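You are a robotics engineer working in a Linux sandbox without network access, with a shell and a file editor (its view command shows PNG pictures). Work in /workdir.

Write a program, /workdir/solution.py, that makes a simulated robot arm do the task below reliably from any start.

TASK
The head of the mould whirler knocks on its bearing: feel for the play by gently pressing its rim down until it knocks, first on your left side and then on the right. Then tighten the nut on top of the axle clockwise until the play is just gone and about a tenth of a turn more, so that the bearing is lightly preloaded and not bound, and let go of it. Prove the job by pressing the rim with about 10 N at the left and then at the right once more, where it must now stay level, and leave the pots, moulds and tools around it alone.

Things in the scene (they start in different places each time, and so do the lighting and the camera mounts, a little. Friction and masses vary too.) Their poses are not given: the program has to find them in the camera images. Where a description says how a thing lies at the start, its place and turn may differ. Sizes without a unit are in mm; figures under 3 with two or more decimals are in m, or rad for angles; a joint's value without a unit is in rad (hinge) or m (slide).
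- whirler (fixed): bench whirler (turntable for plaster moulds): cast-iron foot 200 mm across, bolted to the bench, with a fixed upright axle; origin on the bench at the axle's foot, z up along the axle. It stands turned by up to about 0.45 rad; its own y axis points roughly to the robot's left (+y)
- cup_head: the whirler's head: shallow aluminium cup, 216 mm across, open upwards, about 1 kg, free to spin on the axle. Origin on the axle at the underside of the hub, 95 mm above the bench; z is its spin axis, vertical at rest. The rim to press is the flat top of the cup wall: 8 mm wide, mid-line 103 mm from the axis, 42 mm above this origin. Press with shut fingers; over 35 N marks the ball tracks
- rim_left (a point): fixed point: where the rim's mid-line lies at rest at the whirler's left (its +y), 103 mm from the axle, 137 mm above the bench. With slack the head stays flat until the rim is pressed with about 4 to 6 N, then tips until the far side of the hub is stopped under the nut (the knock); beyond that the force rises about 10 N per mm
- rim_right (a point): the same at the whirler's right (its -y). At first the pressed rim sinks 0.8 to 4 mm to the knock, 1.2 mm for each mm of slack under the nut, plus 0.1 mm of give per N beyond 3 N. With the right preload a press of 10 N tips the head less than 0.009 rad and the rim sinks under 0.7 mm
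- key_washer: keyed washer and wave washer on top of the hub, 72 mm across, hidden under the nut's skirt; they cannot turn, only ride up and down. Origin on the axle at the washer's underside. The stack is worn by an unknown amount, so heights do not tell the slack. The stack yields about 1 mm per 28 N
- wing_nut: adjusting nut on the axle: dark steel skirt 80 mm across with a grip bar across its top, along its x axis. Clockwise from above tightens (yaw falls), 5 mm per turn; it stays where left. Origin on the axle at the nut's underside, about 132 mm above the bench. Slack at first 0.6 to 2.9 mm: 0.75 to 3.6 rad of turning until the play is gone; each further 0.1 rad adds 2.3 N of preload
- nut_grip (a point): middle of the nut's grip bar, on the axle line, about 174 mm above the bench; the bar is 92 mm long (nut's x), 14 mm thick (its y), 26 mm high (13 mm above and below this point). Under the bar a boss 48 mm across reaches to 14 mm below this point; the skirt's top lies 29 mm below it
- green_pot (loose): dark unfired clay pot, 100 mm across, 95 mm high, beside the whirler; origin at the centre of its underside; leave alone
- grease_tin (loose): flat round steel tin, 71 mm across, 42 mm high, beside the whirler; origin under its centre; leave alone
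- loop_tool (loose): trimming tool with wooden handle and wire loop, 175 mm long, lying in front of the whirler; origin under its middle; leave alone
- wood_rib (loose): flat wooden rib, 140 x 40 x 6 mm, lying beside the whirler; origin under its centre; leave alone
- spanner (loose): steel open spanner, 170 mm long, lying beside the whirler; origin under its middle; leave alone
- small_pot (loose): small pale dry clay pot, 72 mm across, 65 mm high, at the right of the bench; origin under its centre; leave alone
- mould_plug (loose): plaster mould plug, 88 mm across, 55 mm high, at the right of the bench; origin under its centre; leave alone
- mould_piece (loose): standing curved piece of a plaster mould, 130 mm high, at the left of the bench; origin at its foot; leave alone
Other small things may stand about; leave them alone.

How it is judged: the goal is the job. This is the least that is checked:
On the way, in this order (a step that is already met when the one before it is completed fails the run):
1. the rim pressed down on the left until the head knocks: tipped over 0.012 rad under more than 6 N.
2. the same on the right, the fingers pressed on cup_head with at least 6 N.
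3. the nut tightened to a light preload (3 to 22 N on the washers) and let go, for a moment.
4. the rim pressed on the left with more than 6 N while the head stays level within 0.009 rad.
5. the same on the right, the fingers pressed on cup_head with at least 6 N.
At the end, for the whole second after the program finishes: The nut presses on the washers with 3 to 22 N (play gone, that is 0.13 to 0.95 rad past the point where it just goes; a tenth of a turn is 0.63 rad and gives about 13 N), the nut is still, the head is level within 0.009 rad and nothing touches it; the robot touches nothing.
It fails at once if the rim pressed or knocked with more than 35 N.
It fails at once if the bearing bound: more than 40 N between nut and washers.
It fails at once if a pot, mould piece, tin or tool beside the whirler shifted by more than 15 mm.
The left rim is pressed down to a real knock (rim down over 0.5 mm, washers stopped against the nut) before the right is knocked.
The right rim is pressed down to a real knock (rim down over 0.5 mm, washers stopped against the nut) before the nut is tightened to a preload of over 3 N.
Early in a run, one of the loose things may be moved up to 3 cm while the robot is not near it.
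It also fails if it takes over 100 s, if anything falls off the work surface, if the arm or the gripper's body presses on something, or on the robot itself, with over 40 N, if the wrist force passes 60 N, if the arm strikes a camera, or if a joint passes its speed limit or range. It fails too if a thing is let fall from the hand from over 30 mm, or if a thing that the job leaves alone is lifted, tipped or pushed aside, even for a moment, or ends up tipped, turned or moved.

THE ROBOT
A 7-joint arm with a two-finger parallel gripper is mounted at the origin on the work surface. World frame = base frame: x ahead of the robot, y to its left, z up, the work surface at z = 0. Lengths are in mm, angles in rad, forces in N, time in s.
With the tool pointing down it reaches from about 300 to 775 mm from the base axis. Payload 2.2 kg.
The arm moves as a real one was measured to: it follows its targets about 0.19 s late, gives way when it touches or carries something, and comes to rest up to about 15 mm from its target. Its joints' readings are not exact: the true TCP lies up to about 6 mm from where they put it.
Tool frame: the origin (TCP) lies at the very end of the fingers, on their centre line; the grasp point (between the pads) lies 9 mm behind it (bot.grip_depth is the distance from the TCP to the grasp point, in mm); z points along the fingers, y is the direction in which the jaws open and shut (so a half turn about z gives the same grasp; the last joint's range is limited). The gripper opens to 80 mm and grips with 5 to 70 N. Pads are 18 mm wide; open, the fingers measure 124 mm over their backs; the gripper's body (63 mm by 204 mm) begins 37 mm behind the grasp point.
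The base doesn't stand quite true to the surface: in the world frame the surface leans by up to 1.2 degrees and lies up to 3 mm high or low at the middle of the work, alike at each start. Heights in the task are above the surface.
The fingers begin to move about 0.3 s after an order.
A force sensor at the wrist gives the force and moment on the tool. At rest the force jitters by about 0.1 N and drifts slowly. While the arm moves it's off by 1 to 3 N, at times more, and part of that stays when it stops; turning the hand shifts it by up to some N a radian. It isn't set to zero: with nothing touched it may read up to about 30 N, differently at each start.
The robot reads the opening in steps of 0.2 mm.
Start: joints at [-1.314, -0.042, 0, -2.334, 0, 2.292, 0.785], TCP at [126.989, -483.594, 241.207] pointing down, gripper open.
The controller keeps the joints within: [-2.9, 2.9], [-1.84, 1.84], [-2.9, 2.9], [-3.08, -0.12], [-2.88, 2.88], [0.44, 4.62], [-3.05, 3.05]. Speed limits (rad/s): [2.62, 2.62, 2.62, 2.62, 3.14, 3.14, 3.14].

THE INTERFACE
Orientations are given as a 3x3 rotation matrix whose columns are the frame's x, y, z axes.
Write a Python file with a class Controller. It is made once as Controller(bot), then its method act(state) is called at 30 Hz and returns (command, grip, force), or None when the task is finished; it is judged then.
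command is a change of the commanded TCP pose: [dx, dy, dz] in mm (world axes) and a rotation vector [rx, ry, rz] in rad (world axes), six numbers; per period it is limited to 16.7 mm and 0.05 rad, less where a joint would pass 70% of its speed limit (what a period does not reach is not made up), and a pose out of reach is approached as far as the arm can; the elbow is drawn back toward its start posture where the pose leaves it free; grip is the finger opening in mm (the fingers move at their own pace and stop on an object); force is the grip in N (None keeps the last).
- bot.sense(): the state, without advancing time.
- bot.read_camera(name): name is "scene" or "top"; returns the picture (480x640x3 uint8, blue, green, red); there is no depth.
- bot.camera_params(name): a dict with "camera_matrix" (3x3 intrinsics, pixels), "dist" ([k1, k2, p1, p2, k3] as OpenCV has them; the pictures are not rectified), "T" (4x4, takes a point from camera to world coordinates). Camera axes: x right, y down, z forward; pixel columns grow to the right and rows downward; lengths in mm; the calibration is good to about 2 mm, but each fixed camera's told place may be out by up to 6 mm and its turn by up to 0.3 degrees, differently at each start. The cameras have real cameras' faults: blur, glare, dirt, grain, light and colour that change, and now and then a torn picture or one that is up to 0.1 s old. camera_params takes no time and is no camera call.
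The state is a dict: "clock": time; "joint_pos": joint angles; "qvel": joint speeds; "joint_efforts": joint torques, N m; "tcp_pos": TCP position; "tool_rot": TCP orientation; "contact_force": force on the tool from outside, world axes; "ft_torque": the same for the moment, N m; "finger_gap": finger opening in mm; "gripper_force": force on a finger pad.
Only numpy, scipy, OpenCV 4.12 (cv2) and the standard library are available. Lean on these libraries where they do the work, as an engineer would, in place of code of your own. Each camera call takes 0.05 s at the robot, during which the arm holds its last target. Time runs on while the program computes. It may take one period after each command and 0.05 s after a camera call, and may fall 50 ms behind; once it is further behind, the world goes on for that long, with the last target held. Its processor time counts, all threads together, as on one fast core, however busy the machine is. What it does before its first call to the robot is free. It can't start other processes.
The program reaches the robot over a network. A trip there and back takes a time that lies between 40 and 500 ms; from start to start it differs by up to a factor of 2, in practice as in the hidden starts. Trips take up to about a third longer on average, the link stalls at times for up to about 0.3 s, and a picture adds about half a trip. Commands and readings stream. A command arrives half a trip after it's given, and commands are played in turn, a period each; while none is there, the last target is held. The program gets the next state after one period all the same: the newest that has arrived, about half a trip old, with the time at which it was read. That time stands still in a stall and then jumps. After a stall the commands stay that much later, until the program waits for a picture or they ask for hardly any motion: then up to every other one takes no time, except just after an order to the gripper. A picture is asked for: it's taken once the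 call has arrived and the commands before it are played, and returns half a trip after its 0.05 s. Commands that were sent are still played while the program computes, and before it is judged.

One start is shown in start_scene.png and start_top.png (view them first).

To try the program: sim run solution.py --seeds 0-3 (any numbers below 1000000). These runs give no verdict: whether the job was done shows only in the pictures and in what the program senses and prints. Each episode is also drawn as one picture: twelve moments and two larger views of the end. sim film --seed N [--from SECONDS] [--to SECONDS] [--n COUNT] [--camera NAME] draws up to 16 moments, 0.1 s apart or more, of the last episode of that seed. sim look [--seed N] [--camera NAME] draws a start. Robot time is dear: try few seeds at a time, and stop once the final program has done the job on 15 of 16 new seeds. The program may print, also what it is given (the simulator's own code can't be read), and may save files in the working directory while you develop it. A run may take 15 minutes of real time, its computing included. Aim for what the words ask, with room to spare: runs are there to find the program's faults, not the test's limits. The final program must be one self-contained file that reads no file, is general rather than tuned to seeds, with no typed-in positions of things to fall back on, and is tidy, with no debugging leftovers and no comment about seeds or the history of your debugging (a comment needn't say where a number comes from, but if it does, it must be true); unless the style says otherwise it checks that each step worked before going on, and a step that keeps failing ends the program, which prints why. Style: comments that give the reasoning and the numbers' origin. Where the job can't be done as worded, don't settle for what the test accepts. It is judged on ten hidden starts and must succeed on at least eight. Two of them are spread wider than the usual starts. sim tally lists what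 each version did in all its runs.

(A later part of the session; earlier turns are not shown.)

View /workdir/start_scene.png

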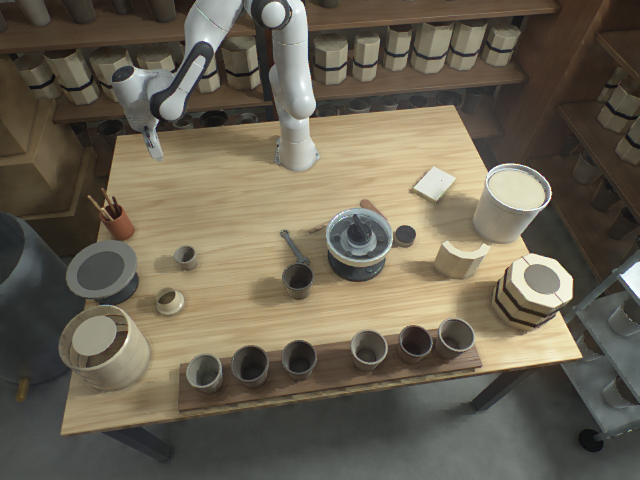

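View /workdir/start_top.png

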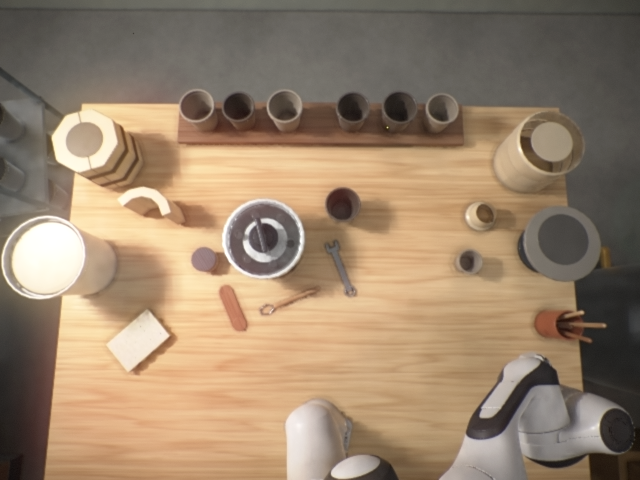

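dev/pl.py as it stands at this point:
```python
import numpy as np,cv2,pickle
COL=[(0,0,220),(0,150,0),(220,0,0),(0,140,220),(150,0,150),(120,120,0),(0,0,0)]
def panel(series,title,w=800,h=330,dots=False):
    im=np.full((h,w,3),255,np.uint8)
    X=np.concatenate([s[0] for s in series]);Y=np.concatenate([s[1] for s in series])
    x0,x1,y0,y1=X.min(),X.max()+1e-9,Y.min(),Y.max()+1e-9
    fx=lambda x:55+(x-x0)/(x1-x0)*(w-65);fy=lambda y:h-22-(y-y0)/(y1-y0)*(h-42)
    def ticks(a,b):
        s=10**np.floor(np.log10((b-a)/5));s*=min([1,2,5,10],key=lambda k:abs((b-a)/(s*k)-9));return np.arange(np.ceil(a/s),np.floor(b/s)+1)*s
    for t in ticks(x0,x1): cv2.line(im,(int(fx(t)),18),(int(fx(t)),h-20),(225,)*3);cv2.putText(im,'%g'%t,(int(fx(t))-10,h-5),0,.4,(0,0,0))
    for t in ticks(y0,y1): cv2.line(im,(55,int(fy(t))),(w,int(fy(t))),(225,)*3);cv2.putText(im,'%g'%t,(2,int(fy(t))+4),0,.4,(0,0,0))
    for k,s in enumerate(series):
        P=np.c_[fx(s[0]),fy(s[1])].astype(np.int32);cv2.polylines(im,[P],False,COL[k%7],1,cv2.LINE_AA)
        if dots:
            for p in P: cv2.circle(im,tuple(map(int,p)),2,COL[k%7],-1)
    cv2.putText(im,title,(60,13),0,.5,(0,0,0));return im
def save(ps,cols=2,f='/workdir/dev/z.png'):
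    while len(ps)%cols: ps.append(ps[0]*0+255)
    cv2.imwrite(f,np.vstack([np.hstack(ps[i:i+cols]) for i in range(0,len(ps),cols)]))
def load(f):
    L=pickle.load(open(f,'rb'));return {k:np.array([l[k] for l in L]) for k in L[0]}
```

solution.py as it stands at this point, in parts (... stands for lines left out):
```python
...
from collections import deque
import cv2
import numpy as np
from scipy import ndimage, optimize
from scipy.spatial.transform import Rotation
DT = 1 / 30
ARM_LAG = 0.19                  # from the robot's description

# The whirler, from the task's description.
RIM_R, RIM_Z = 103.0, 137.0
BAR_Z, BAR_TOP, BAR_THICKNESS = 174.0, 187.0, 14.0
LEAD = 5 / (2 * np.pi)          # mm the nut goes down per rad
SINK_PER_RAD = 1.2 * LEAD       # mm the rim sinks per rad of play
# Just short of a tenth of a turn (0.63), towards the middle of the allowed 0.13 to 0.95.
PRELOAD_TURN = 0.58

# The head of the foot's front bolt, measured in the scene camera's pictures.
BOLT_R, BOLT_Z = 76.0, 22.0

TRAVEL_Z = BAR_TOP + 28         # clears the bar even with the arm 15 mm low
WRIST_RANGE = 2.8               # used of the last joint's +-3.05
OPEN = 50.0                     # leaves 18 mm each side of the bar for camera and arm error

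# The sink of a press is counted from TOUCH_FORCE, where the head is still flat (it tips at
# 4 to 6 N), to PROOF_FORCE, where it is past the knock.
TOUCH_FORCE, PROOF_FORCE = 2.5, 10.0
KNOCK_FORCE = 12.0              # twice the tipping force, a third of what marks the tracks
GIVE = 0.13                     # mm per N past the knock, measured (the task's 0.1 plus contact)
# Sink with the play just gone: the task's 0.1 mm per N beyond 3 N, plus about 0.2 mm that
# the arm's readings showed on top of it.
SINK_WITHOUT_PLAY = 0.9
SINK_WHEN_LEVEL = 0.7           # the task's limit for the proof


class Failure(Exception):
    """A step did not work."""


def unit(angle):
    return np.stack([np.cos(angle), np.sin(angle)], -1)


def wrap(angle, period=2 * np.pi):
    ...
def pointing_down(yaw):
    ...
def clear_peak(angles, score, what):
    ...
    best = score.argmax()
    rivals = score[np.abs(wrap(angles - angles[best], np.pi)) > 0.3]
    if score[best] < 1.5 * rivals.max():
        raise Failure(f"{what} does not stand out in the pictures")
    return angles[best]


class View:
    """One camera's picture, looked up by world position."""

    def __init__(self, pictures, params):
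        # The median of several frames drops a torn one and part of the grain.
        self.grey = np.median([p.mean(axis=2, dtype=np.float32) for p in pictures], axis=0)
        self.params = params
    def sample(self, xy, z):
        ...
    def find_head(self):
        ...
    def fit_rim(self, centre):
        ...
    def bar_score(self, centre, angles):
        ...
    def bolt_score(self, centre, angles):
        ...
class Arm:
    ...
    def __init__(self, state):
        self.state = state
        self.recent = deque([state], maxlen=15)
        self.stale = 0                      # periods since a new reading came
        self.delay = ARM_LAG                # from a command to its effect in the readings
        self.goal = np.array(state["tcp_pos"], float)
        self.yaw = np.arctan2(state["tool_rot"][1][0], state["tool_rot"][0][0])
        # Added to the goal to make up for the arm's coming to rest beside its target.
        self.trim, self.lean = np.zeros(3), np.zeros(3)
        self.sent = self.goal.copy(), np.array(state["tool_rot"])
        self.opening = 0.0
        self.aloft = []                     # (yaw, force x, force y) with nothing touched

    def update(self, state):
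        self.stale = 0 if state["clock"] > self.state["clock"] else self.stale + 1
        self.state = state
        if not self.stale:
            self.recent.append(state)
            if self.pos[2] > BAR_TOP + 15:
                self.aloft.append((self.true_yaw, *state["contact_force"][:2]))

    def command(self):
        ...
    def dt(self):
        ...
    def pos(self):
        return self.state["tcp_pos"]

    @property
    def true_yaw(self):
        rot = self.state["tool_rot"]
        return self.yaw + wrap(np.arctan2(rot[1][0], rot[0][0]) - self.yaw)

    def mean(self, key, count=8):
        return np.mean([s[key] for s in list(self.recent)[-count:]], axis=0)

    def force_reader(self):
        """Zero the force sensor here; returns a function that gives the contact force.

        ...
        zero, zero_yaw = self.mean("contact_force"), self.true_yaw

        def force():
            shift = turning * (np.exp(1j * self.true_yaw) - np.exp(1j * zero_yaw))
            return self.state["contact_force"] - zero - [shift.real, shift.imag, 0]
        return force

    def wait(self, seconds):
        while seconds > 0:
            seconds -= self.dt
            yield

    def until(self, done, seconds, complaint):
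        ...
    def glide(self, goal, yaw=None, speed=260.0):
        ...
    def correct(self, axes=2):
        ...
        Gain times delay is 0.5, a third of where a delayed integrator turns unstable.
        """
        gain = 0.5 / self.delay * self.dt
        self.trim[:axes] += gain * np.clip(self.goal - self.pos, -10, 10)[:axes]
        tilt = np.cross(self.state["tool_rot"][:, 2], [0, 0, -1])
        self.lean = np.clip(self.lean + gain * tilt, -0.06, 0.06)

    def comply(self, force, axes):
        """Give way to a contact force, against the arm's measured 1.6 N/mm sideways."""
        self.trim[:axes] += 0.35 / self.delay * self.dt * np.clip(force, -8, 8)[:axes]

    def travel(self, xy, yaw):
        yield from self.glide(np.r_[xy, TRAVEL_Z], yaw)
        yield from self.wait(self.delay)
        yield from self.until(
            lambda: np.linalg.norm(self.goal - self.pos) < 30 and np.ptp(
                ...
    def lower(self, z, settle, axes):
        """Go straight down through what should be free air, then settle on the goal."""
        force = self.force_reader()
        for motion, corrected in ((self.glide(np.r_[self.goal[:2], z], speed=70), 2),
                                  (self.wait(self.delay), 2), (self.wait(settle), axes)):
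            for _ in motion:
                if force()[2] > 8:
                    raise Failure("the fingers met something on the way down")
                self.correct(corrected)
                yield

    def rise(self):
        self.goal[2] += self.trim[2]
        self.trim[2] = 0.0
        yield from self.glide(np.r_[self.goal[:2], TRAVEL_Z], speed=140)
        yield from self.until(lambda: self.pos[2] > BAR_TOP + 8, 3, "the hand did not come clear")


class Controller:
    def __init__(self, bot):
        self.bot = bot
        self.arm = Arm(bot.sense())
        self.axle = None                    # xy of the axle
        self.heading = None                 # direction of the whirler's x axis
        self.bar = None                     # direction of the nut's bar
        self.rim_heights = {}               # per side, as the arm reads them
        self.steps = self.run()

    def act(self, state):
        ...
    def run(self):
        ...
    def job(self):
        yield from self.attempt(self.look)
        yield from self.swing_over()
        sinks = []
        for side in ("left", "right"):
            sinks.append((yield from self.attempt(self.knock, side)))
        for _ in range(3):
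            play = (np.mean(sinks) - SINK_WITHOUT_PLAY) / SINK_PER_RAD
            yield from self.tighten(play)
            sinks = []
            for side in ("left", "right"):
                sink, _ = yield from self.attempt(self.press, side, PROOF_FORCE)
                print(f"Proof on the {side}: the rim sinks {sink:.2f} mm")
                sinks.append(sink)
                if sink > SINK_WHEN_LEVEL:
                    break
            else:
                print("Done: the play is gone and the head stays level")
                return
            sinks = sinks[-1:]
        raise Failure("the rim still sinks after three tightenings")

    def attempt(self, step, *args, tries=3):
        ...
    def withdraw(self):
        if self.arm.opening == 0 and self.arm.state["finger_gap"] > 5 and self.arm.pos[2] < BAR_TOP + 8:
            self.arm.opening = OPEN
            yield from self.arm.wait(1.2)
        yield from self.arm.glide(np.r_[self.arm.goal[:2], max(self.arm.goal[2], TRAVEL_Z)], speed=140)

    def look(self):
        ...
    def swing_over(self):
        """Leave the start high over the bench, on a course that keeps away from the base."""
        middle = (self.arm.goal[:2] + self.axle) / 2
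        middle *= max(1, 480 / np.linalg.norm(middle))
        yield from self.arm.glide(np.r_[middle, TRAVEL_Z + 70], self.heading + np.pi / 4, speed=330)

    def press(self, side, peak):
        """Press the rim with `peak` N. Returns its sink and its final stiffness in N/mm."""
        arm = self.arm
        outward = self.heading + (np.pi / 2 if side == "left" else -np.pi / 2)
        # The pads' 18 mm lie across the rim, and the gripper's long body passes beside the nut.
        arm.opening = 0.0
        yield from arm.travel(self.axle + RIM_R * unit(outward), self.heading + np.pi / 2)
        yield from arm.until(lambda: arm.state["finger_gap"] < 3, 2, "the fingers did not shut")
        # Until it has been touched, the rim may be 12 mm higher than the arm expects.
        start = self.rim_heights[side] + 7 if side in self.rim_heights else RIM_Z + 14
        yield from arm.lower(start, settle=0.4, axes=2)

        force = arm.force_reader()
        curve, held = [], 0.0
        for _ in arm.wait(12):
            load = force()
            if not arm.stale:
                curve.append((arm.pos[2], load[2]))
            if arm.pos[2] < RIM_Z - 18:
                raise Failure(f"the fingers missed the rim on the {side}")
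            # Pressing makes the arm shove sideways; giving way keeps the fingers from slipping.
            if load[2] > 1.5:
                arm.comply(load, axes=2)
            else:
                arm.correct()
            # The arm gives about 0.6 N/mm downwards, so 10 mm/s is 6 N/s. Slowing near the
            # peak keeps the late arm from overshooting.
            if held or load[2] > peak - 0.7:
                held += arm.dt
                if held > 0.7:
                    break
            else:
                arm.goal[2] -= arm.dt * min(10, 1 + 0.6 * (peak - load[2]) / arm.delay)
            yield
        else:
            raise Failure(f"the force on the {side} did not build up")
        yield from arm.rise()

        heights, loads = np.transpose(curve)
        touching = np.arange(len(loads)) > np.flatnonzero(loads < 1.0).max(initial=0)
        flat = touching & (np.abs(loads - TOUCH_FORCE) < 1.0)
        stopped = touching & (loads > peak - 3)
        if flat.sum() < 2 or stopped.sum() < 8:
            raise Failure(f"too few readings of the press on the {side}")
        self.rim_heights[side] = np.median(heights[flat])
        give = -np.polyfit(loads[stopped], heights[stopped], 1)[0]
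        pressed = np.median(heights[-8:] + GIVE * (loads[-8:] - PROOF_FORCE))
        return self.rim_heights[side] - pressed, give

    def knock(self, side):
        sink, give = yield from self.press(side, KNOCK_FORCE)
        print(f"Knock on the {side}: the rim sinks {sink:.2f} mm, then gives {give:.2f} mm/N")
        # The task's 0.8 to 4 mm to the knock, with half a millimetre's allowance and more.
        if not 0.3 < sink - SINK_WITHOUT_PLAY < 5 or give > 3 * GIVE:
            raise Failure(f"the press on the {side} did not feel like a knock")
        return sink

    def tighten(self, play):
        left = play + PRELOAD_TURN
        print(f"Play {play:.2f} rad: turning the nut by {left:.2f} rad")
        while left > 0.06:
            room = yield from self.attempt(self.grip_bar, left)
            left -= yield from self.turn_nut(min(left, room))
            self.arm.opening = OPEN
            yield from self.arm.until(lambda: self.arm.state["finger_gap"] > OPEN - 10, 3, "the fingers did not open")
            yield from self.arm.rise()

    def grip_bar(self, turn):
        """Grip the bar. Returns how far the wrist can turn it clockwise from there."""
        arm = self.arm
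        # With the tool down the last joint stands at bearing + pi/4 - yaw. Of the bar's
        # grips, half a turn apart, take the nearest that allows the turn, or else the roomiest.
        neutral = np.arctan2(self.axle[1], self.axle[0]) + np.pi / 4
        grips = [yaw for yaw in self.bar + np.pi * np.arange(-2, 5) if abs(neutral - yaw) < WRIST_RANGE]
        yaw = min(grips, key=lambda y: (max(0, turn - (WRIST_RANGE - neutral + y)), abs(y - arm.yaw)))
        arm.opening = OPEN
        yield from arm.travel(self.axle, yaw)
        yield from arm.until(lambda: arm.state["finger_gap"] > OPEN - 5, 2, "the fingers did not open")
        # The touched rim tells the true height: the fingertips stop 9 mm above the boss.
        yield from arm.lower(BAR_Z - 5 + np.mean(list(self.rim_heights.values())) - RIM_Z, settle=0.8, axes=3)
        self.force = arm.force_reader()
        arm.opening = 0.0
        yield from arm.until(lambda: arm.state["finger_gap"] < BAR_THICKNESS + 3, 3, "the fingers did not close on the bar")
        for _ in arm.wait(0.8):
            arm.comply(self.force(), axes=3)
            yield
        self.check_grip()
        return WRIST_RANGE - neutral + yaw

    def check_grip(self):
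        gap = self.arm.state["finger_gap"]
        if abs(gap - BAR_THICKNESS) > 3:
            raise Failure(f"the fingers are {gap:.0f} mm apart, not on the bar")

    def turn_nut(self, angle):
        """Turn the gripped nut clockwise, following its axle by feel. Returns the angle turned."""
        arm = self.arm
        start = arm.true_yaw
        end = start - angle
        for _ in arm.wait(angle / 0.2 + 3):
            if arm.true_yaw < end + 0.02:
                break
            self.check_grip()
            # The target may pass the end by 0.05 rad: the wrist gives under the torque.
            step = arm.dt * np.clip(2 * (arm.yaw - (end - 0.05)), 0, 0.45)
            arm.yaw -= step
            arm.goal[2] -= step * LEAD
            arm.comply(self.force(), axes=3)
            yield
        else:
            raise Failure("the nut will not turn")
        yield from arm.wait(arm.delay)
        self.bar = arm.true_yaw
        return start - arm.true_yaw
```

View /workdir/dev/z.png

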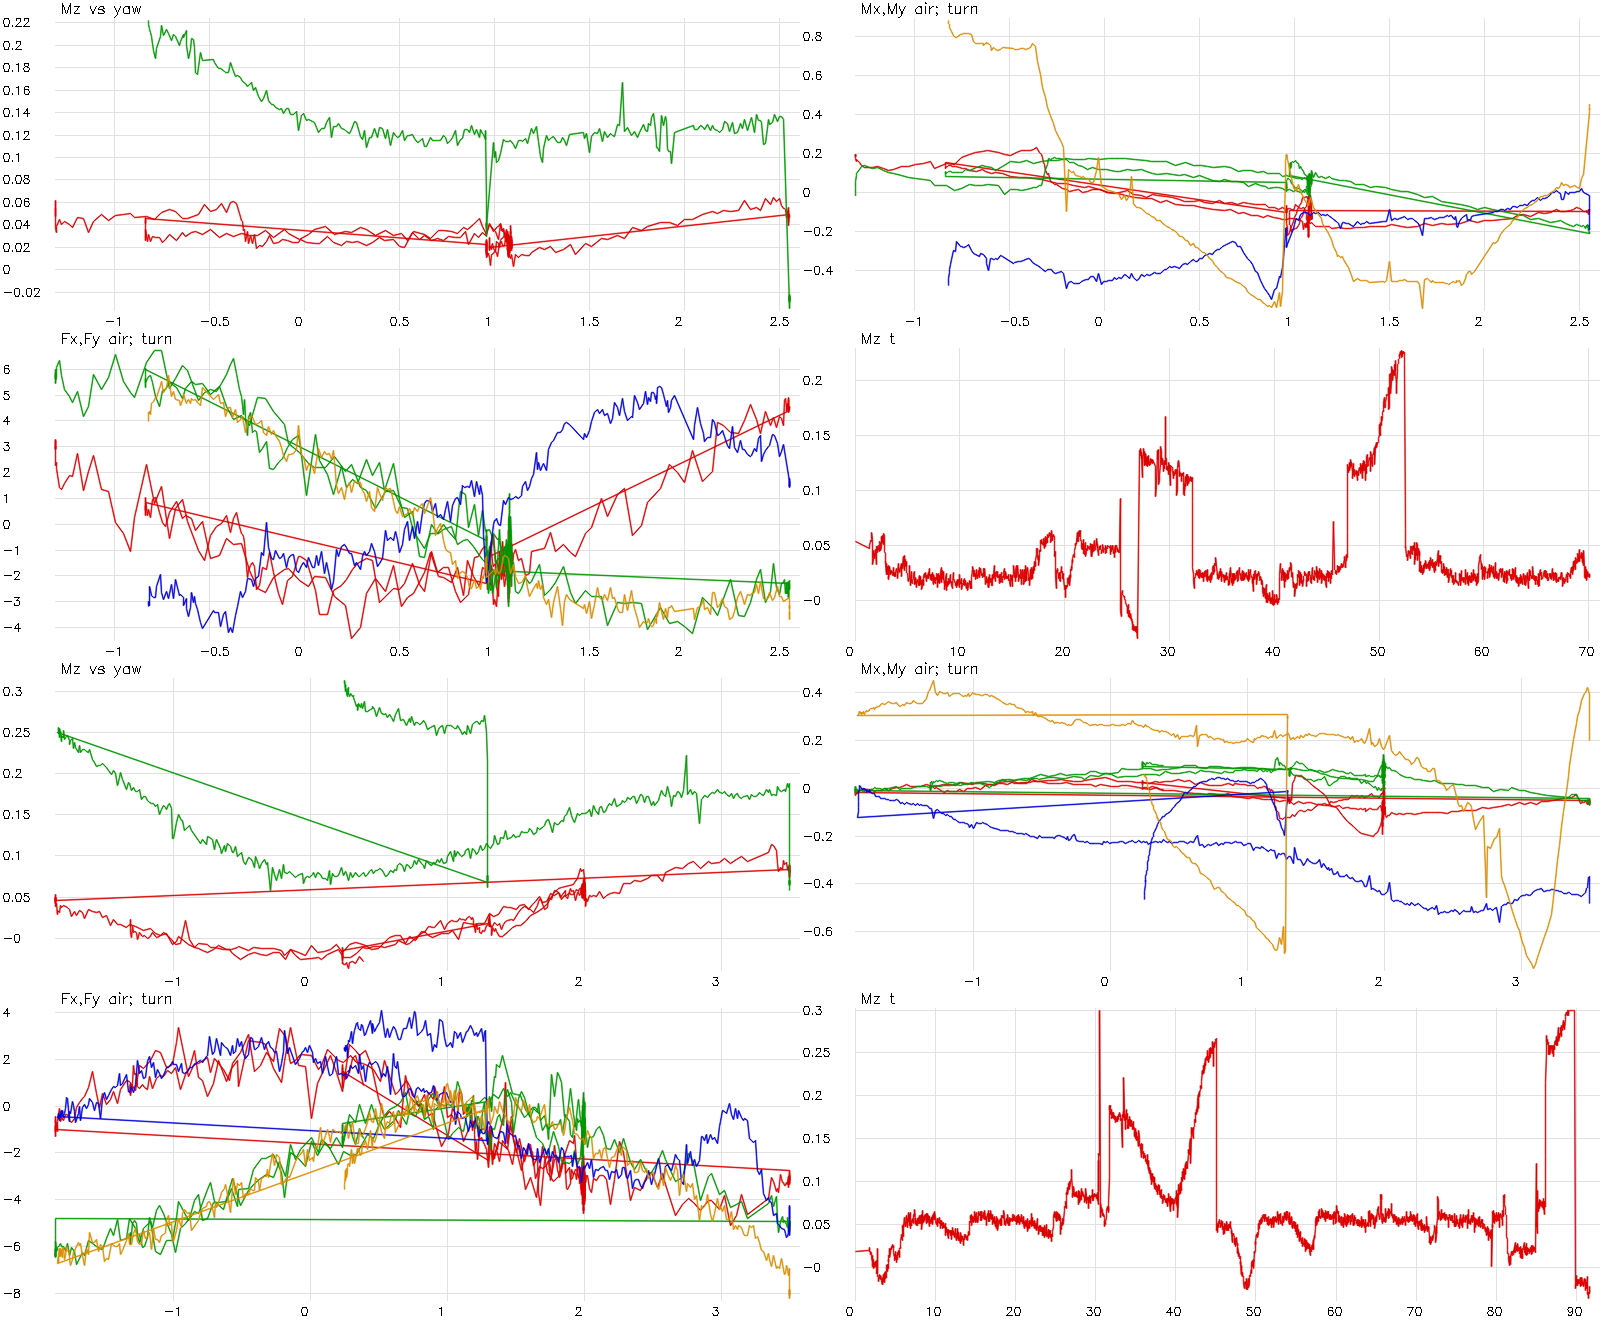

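```bash
cd /workdir; python3 - <<'E'
s=open('solution.py').read()
def R(a,b):
    global s
    assert s.count(a)==1,a
    s=s.replace(a,b)
R('''    def comply(self, force, axes):
        """Give way to a contact force, against the arm's measured 1.6 N/mm sideways."""
        self.trim[:axes] += 0.35 / self.delay * self.dt * np.clip(force, -8, 8)[:axes]
''','''    def comply(self, force, stiffness):
        """Give way to a contact force, given the arm's stiffness against it in N/mm."""
        self.goal += 0.5 / self.delay * self.dt * np.clip(force, -8, 8) / stiffness
''')
R('''    def rise(self):
        self.goal[2] += self.trim[2]
        self.trim[2] = 0.0
        yield from self.glide(np.r_[self.goal[:2], TRAVEL_Z], speed=140)
''','''    def rise(self, xy):
        self.goal[2] += self.trim[2]
        self.trim[2] = 0.0
        yield from self.glide(np.r_[xy, TRAVEL_Z], speed=140)
''')
R('''        yield from self.swing_over()
''','''        yield from self.swing_over()
        # Cameras and arm together can be out by more than a fingertip covers of the rim.
        # The bar lies square to left and right, so gripping it takes that error out.
        yield from self.attempt(self.grip_bar, 0)
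        yield from self.let_go()
''')
R("self.heading + np.pi / 4, speed=330)","self.bar, speed=330)")
R('''        yield from arm.travel(self.axle + RIM_R * unit(outward), self.heading + np.pi / 2)
''','''        spot = self.axle + RIM_R * unit(outward)
        yield from arm.travel(spot, self.heading + np.pi / 2)
''')
R("arm.comply(load, axes=2)","arm.comply(load * [1, 1, 0], PRESS_STIFFNESS)")
R('''                    break
            else:
                arm.goal[2] -= arm.dt * min(10, 1 + 0.6 * (peak - load[2]) / arm.delay)
''','''                    break
            arm.goal[2] -= arm.dt * min(10, 0.5 / arm.delay * (peak - load[2]) / PRESS_STIFFNESS)
''')
R('''        yield from arm.rise()
''','''        yield from arm.rise(spot)
''')
R('''            self.arm.opening = OPEN
            yield from self.arm.until(lambda: self.arm.state["finger_gap"] > OPEN - 10, 3, "the fingers did not open")
            yield from self.arm.rise()
''','''            yield from self.let_go()

    def let_go(self):
        arm = self.arm
        arm.opening = OPEN
        yield from arm.until(lambda: arm.state["finger_gap"] > OPEN - 20, 3, "the fingers did not let go")
        yield from arm.rise(self.axle)
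''')
R('''        # The touched rim tells the true height: the fingertips stop 9 mm above the boss.
        yield from arm.lower(BAR_Z - 5 + np.mean(list(self.rim_heights.values())) - RIM_Z, settle=0.8, axes=3)
''','''        # The fingertips stop 11 mm above the boss; once touched, the rim tells the true height.
        rim = np.mean(list(self.rim_heights.values()) or [RIM_Z])
        yield from arm.lower(rim - RIM_Z + BAR_Z - 3, settle=0.5, axes=3)
''')
s=s.replace("arm.comply(self.force(), axes=3)","arm.comply(self.force(), GRIP_STIFFNESS)")
R('''        self.check_grip()
        return WRIST''','''        self.check_grip()
        across = unit(yaw + np.pi / 2)
        offset = (arm.mean("tcp_pos", 3)[:2] - self.axle) @ across
        self.axle = self.axle + offset * across
        print(f"Gripped the bar {offset:.1f} mm beside where it was expected")
        return WRIST''')
R('''

class Failure''','''
# The arm's measured stiffness in N/mm, with the fingertip on the rim and with the bar held.
PRESS_STIFFNESS, GRIP_STIFFNESS = 0.65, 1.4


class Failure''')
open('solution.py','w').write(s)
E
cat > dev/p4.py <<'E'
from pl import *
import sys
ps=[]
for f in sys.argv[1:]:
    d=load(f);M=d['ft_torque'];F=d['contact_force'];P=d['tcp_pos'];tag=d['tag'];R=d['tool_rot']
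    cut=np.r_[0,np.flatnonzero(tag[1:]!=tag[:-1])+1,len(tag)];seg=[(tag[a],np.arange(a,b)) for a,b in zip(cut,cut[1:])]
    y=np.unwrap(np.arctan2(R[:,1,0],R[:,0,0]));m=np.array([g.endswith('turn_nut') for g in tag]);a=(P[:,2]>202)&(np.arange(len(m))<m.argmax())
    Mt=-(M*R[:,:,2]).sum(1);B=np.c_[y*0+1,np.cos(y),np.sin(y)]
    W=np.c_[Mt,F];W=W-B@np.linalg.lstsq(B[a],W[a],rcond=None)[0]
    th=np.cumsum(np.r_[0,-np.diff(y)]*m)
    cor=W[:,0].copy()
    for g,k in seg:
        if g.endswith('turn_nut'):
            z=P[k,0]+1j*P[k,1];e,C=np.polyfit(np.exp(1j*y[k]),z,1);r=z-C;cor[k]+=(r.real*W[k,2]-r.imag*W[k,1])/1000;print(f,'C',np.round(C,1),'e',abs(e).round(1))
    pr=[k for g,k in seg if g.endswith('press') and len(k)>10];S=[]
    for k in pr:
        fz=F[k,2]-F[k,2][:8].mean();i=np.flatnonzero(fz<1).max();z0=np.median(P[k,2][i:][abs(fz[i:]-2.5)<1]) if fz.max()>4 else 137
        S.append(((z0-P[k,2]).clip(-1,7),fz));print('  ',P[k[i]].round(1),(P[k[-1]]-P[k[i]]).round(1),(F[k[-3:]].mean(0)-F[k[:8]].mean(0)).round(1),fz.max().round(1),(d['clock'][k[-1]]-d['clock'][k[0]]).round(1))
    ps+=[panel(S,f,w=600),panel([(th[m],W[m,0].clip(.03,.3)),(th[m],cor[m].clip(.03,.3))],'tau raw, corrected',w=600),panel([(th[m],W[m,i]) for i in(1,2,3)],'F',w=400)]
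save(ps,3)
E
rm dev/l_*; cat solution.py dev/firm.py dev/hook.py > dev/e3.py; sim run dev/e3.py --seeds 1-4; python3 dev/p4.py dev/l_*
```

View /workdir/dev/z.png

```text
seed 1: ran (80.8 s, 0.29 s of it while the program computed)
  peaks (forces smoothed over 0.04 s; joint_speed as a share of its limit): {'wrist_N': 25.71, 'joint_speed': 0.41}
  printed:
    /workdir/dev/l_30657.pkl
    Axle at [570.3  39. ], whirler turned 0.42, bar at 0.37
    Gripped the bar -10.9 mm beside where it was expected
    Knock on the left: the rim sinks 4.57 mm, then gives 0.14 mm/N
    Knock on the right: the rim sinks 4.63 mm, then gives 0.13 mm/N
    Play 3.88 rad: turning the nut by 4.46 rad
    Gripped the bar 0.2 mm beside where it was expected
    Proof on the left: the rim sinks 0.24 mm
    Proof on the right: the rim sinks 0.46 mm
    Done: the play is gone and the head stays level
    job ends 67.825 delay 0.33907777777777776
seed 2: ran (76.17 s, 0.31 s of it while the program computed)
  peaks (forces smoothed over 0.04 s; joint_speed as a share of its limit): {'wrist_N': 25.06, 'joint_speed': 0.38}
  printed:
    /workdir/dev/l_31806.pkl
    Axle at [603.6 -35.7], whirler turned -0.41, bar at -0.39
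    Gripped the bar -8.7 mm beside where it was expected
    Knock on the left: the rim sinks 3.40 mm, then gives 0.14 mm/N
    Knock on the right: the rim sinks 3.34 mm, then gives 0.13 mm/N
    Play 2.58 rad: turning the nut by 3.16 rad
    Gripped the bar 0.2 mm beside where it was expected
    Proof on the left: the rim sinks 0.44 mm
    Proof on the right: the rim sinks 0.38 mm
    Done: the play is gone and the head stays level
    job ends 64.0667 delay 0.3437
seed 3: ran (77.11 s, 0.23 s of it while the program computed)
  peaks (forces smoothed over 0.04 s; joint_speed as a share of its limit): {'wrist_N': 25.61, 'joint_speed': 0.4}
  printed:
    /workdir/dev/l_33110.pkl
    Axle at [546.2  23.3], whirler turned 0.12, bar at -0.03
    Gripped the bar -2.5 mm beside where it was expected
    Knock on the left: the rim sinks 3.74 mm, then gives 0.12 mm/N
    Knock on the right: the rim sinks 3.85 mm, then gives 0.12 mm/N
    Play 3.03 rad: turning the nut by 3.61 rad
    Gripped the bar 0.0 mm beside where it was expected
    Proof on the left: the rim sinks 0.33 mm
    Proof on the right: the rim sinks 0.41 mm
    Done: the play is gone and the head stays level
    job ends 64.3333 delay 0.3501888888888889
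seed 4: ran (73.98 s, 0.33 s of it while the program computed)
  peaks (forces smoothed over 0.04 s; joint_speed as a share of its limit): {'wrist_N': 25.4, 'joint_speed': 0.39}
  printed:
    /workdir/dev/l_30767.pkl
    Axle at [515.5  -5.9], whirler turned -0.40, bar at -0.42
    Gripped the bar -0.5 mm beside where it was expected
    Knock on the left: the rim sinks 3.41 mm, then gives 0.13 mm/N
    Knock on the right: the rim sinks 3.35 mm, then gives 0.15 mm/N
    Play 2.59 rad: turning the nut by 3.17 rad
    Gripped the bar 0.0 mm beside where it was expected
    Proof on the left: the rim sinks 0.29 mm
    Proof on the right: the rim sinks 0.31 mm
    Done: the play is gone and the head stays level
    job ends 62.1167 delay 0.30333333333333334
seed 1 drawn, picture: /workdir/pics/film_23_1.png
seed 2 drawn, picture: /workdir/pics/film_23_2.png
seed 3 drawn, picture: /workdir/pics/film_23_3.png
seed 4 drawn, picture: /workdir/pics/film_23_4.png
4 run
dev/l_30657.pkl C (574.5+28.7j) e 2.7
   [532.1 122.9 136.4] [-1.   2.3 -5.2] [-2.4 -0.5 13.2] 13.9 4.6
   [614.3 -64.9 136.2] [ 0.9 -2.1 -5.9] [-2.6  0.1 14.2] 14.2 5.1
   [532.4 122.1 136.3] [-0.   0.2 -0.7] [-3.4 -0.3 11.8] 13.0 3.1
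   [616.4 -64.5 135.8] [-0.1 -0.  -0.5] [-0.2  0.3  9.7] 9.9 3.3
   [617.  -65.8 135.8] [-0.5 -0.1 -1.7] [-0.3  0.2 25.7] 26.1 6.7
dev/l_30767.pkl C (525.2-10.9j) e 8.3
   [553.8  88.3 136.2] [ 0.5  1.8 -4.2] [-2.9 -0.3 14. ] 14.5 4.8
   [ 476.3 -101.3  137.8] [-0.9 -1.6 -4.4] [-2.4  0.  13.2] 14.0 4.3
   [554.3  88.1 136.1] [-0.   0.1 -0.8] [-2.3 -0.7 12.1] 12.7 3.1
   [ 475.8 -101.2  137.5] [-0.1 -0.1 -0.8] [-2.4  0.6 11.5] 13.6 3.0
   [ 474.4 -101.1  137.6] [-0.8 -0.  -1.5] [-0.6  0.3 26. ] 26.2 5.8
dev/l_31806.pkl C (603.1-45.3j) e 0.7
   [639.1  50.6 135.4] [ 0.7  1.6 -4.3] [-2.8 -0.3 13.6] 13.7 5.1
   [ 559.8 -137.7  136.5] [-0.6 -1.7 -4. ] [-2.8  0.4 13.3] 14.1 4.6
   [642.8  50.6 135.4] [-0.3  0.1 -1. ] [-1.5 -0.2 10.3] 10.7 3.1
   [ 559.3 -137.9  136.6] [-0.  -0.2 -0.9] [-2.9  0.5 11.3] 12.6 3.1
   [ 558.1 -138.7  136.4] [-0.7 -0.  -1.4] [-0.6  0.3 25.5] 25.9 5.9
dev/l_33110.pkl C (549.2+20.5j) e 5.7
   [532.2 122.8 136.7] [-0.2  2.1 -4.9] [-3.2 -0.6 14.7] 15.0 4.9
   [558.7 -80.8 136.6] [ 0.2 -2.  -4.8] [-2.4  0.3 14.2] 14.3 4.8
   [532.5 122.2 136.6] [-0.1  0.2 -0.8] [-2.3 -0.7 10.7] 11.8 2.9
   [559.  -80.8 136.7] [-0.  -0.1 -1. ] [-2.9  0.5 11.5] 12.1 3.1
   [557.8 -81.3 136.6] [-0.6 -0.1 -1.7] [-0.7  0.1 25.4] 25.6 6.4
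```

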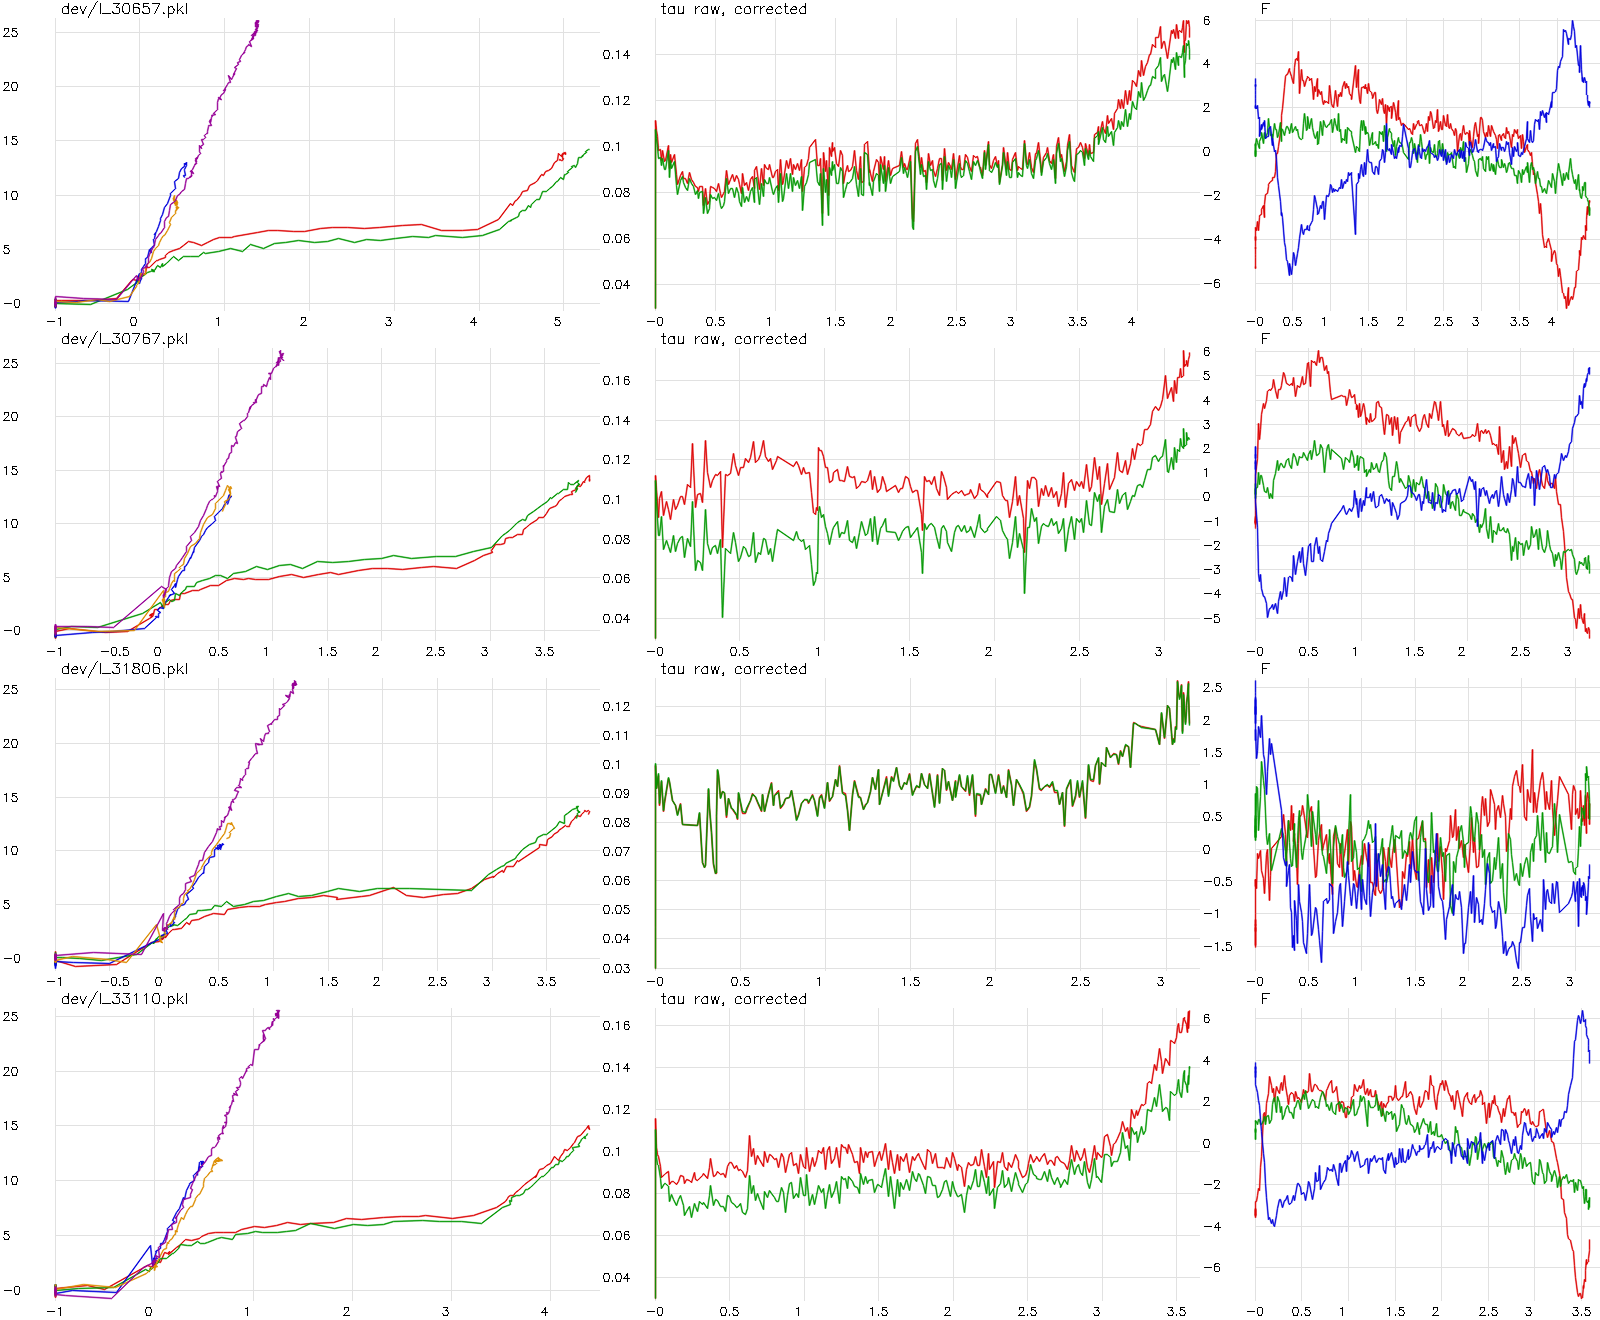

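```bash
cd /workdir; python3 - <<'E'
s=open('solution.py').read()
def R(a,b):
    global s
    assert s.count(a)==1,a
    s=s.replace(a,b)
def between(a,b,new):
    global s
    i=s.index(a);j=s.index(b,i) if b else len(s);s=s[:i]+new+s[j:]
R('''SINK_PER_RAD = 1.2 * LEAD       # mm the rim sinks per rad of play
''','''# Rim sink per rad of play: the task's 1.2 mm per mm, plus 5% found against the nut's torque.
SINK_PER_RAD = 1.05 * 1.2 * LEAD
''')
R('''PRELOAD_TURN = 0.58
''','''PRELOAD_TURN = 0.58
# How far the nut's torque may overrule the rim about where the play ends. Were the torque
# wrong by all of this, the preload would still be within what is allowed.
TORQUE_SAY = 0.3
''')
R('''class View:''','''def end_of_play(track, expected):
    """The angle at which the play went, from the nut's torque and the angle `expected`.

    Rows of `track` are: angle turned, TCP x and y, force x, y and z, torque. The torque is
    level while there is play and then rises in proportion to the preload.
    """
    turned, x, y, fx, fy, _, torque = np.transpose(track)
    # A hand that holds the bar off its middle circles the axle, and side forces then add
    # to the torque. The circle's centre is fitted with positions as complex numbers.
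    hand = x + 1j * y
    lever = hand - np.polyfit(np.exp(-1j * turned), hand, 1)[1]
    torque = ndimage.median_filter(torque + (lever.real * fy - lever.imag * fx) / 1000, 5)
    near = turned > max(0.15, expected - 1.2)
    torque = torque[near] - torque[near].mean()
    knees = expected + np.linspace(-TORQUE_SAY, TORQUE_SAY, 31)
    ramps = np.maximum(turned[near] - knees[:, None], 0)
    ramps -= ramps.mean(axis=1, keepdims=True)
    # Trials showed slopes of 0.05 to 0.09 N m/rad and errors of about 0.005 N m that last
    # some ten readings; the rim's estimate is trusted to 0.15 rad.
    slopes = np.clip(ramps @ torque / ((ramps ** 2).sum(axis=1) + 1e-9), 0.045, 0.11)
    misfit = ((torque - slopes[:, None] * ramps) ** 2).sum(axis=1) / (10 * 0.005 ** 2)
    return knees[np.argmin(misfit + ((knees - expected) / 0.15) ** 2)]


class View:''')
R("# (yaw, force x, force y) with nothing touched","# (yaw, *load) with nothing touched")
R('''self.aloft.append((self.true_yaw, *state["contact_force"][:2]))''','''self.aloft.append((self.true_yaw, *self.raw_load(state)))''')
between("    def mean(self","    def wait(self",'''    @staticmethod
    def raw_load(state):
        """The force on the tool, and the moment about the fingers' axis (positive upwards)."""
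        return np.r_[state["contact_force"], -state["ft_torque"] @ state["tool_rot"][:, 2]]

    def zeroed_sensor(self):
        """Zero the sensor here; returns a function that gives the load from outside.

        The sensor's offset swings with the hand's yaw by several N and up to 0.1 N m, as much
        as the nut's torque. A sine fitted to the readings taken aloft removes that.
        """
        def terms(yaw):
            return np.stack([np.ones_like(yaw), np.cos(yaw), np.sin(yaw)], -1)

        aloft = np.array(self.aloft)
        swing = np.linalg.lstsq(terms(aloft[:, 0]), aloft[:, 1:], rcond=1e-3)[0]
        zero = np.mean([self.raw_load(s) for s in self.recent], axis=0) - terms(self.true_yaw) @ swing
        return lambda: self.raw_load(self.state) - terms(self.true_yaw) @ swing - zero

''')
R("deque([state], maxlen=15)","deque([state], maxlen=8)")
R('''        force = self.force_reader()
        for motion''','''        load = self.zeroed_sensor()
        for motion''')
R("if force()[2] > 8:","if load()[2] > 8:")
R("force = arm.force_reader()\n        curve","sensor = arm.zeroed_sensor()\n        curve")
R("load = force()\n","load = sensor()[:3]\n")
between("            # The arm gives about 0.6","            yield\n",'''            # 10 mm/s builds force at 6 N/s. Near the peak the gain is low, as the arm is late
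            # and its giving way sideways adds to the force.
            arm.goal[2] -= arm.dt * min(10, 0.3 / arm.delay * (peak - load[2]) / PRESS_STIFFNESS)
            if load[2] > peak - 1.2:
                held += arm.dt
                if held > 0.7:
                    break
''')
R('''            if load[2] > 1.5:
                arm.comply(load * [1, 1, 0], PRESS_STIFFNESS)''','''            if load[2] > 1.5:
                arm.comply(load * [1, 1, 0], PRESS_STIFFNESS)''')
between("    def tighten","    def let_go",'''    def tighten(self, play):
        """Turn the nut through `play` rad and on to the preload."""
        print(f"Play by the rim: {play:.2f} rad")
        while True:
            needed = play + PRELOAD_TURN + TORQUE_SAY
            room = yield from self.attempt(self.grip_bar, needed)
            if room >= needed:
                break
            # The wrist cannot do it in one stroke. Keep the last 1.2 rad of the play for the
            # next, so that one grip feels the torque both before and after the play goes.
            stroke = min(room, play - 1.2)
            play -= yield from self.turn_nut(lambda track: stroke)
            yield from self.let_go()

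        def whole_turn(track):
            felt = play > 0.5 and len(track) > 30 and track[-1][0] > play
            return (end_of_play(track, play) if felt else play) + PRELOAD_TURN

        turned = yield from self.turn_nut(whole_turn)
        print(f"Turned the nut {turned:.2f} rad, {turned - play:.2f} past the play by the rim")
        yield from self.let_go()

''')
R("self.force = arm.force_reader()","self.sensor = arm.zeroed_sensor()")
R('''            arm.comply(self.force(), GRIP_STIFFNESS)
            yield
        self.check''','''            arm.comply(self.sensor()[:3], GRIP_STIFFNESS)
            yield
        self.check''')
R('''arm.mean("tcp_pos", 3)[:2]''','arm.pos[:2]')
R('''        self.steps = self.run()''','''        self.sensor = None                  # zeroed just before the bar was gripped
        self.steps = self.run()''')
between("    def turn_nut",None,'''    def turn_nut(self, wanted):
        """Turn the gripped nut clockwise, following its axle by feel. Returns the angle turned.

        `wanted` gives the angle to stop at from what has been felt so far.
        """
        arm = self.arm
        start, track = arm.true_yaw, []
        for _ in arm.wait(20):
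            self.check_grip()
            load = self.sensor()
            if not arm.stale:
                track.append((start - arm.true_yaw, *arm.pos[:2], *load))
            end = start - wanted(track)
            if arm.true_yaw < end + 0.03:
                break
            # Turning took about 0.09 N m in trials, and under 0.17 N m at the preload.
            if len(track) > 10 and np.median([row[-1] for row in track[-10:]]) > 0.35:
                raise Failure("the nut is too stiff to turn")
            # The target may pass the end by 0.04 rad, since the wrist gives under the torque.
            step = arm.dt * np.clip(2 * (arm.yaw - (end - 0.04)), 0, 0.45)
            arm.yaw -= step
            arm.goal[2] -= step * LEAD
            arm.comply(load[:3], GRIP_STIFFNESS)
            yield
        else:
            raise Failure("the nut did not get to its angle")
        yield from arm.wait(arm.delay)
        self.bar = arm.true_yaw
        return start - arm.true_yaw
''')
open('solution.py','w').write(s)
E
cat > dev/steps.py <<'E'

def _job(s):
    yield from s.look();yield from s.swing_over();yield from s.grip_bar(0);yield from s.let_go()
    k=yield from s.knock('right');play=(k-.9)/SINK_PER_RAD;print(play)
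    for a in (play+.05,.22,.3):
        yield from s.grip_bar(a);print((yield from s.turn_nut(lambda t:a)));yield from s.let_go()
        print((yield from s.press('right',24)))
Controller.job=_job
E
rm dev/l_*; cat solution.py dev/steps.py dev/hook.py > dev/e4.py; sim run dev/e4.py --seeds 2; python3 dev/p4.py dev/l_*
python3 -c "
import cv2;a=cv2.imread('dev/z.png');cv2.imwrite('dev/z.png',cv2.resize(a[:,:1200],None,fx=1.5,fy=2))"
```

View /workdir/dev/z.png

```text
seed 2: ran (88.92 s, 0.19 s of it while the program computed)
  peaks (forces smoothed over 0.04 s; joint_speed as a share of its limit): {'wrist_N': 23.67, 'joint_speed': 0.51}
  printed:
    /workdir/dev/l_31806.pkl
    Axle at [603.6 -35.7], whirler turned -0.41, bar at -0.39
    Gripped the bar -8.7 mm beside where it was expected
    Knock on the right: the rim sinks 3.30 mm, then gives 0.15 mm/N
    2.3908323853428404
    Gripped the bar 0.2 mm beside where it was expected
    2.4405856717011662
    (np.float64(0.19006878230914026), np.float64(0.06567682819653035))
    Gripped the bar -2.0 mm beside where it was expected
    0.2165354002755342
    (np.float64(-0.04264177667914737), np.float64(0.06776740086614859))
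    Gripped the bar 0.5 mm beside where it was expected
    0.2936569698781856
    (np.float64(-0.48429552993124503), np.float64(0.05838240487532226))
seed 2 drawn, picture: /workdir/pics/film_24_2.png
1 run
dev/l_31806.pkl C (603-45.3j) e 0.3
dev/l_31806.pkl C (602.8-44.8j) e 0.6
dev/l_31806.pkl C (603.1-45.2j) e 0.8
   [ 560.2 -138.5  136.4] [-0.7 -1.6 -3.9] [-2.1  0.5 12.5] 13.1 4.7
   [ 559.5 -138.7  136.9] [-0.8 -0.3 -2.6] [-0.1  0.3 23.3] 23.4 6.5
   [ 559.9 -141.9  136.3] [-0.6 -0.2 -1.9] [-0.1 -0.2 23.4] 23.7 6.5
   [ 559.8 -140.   136.2] [-0.6 -0.1 -1.4] [-0.2  0.1 23.4] 23.5 6.5
```

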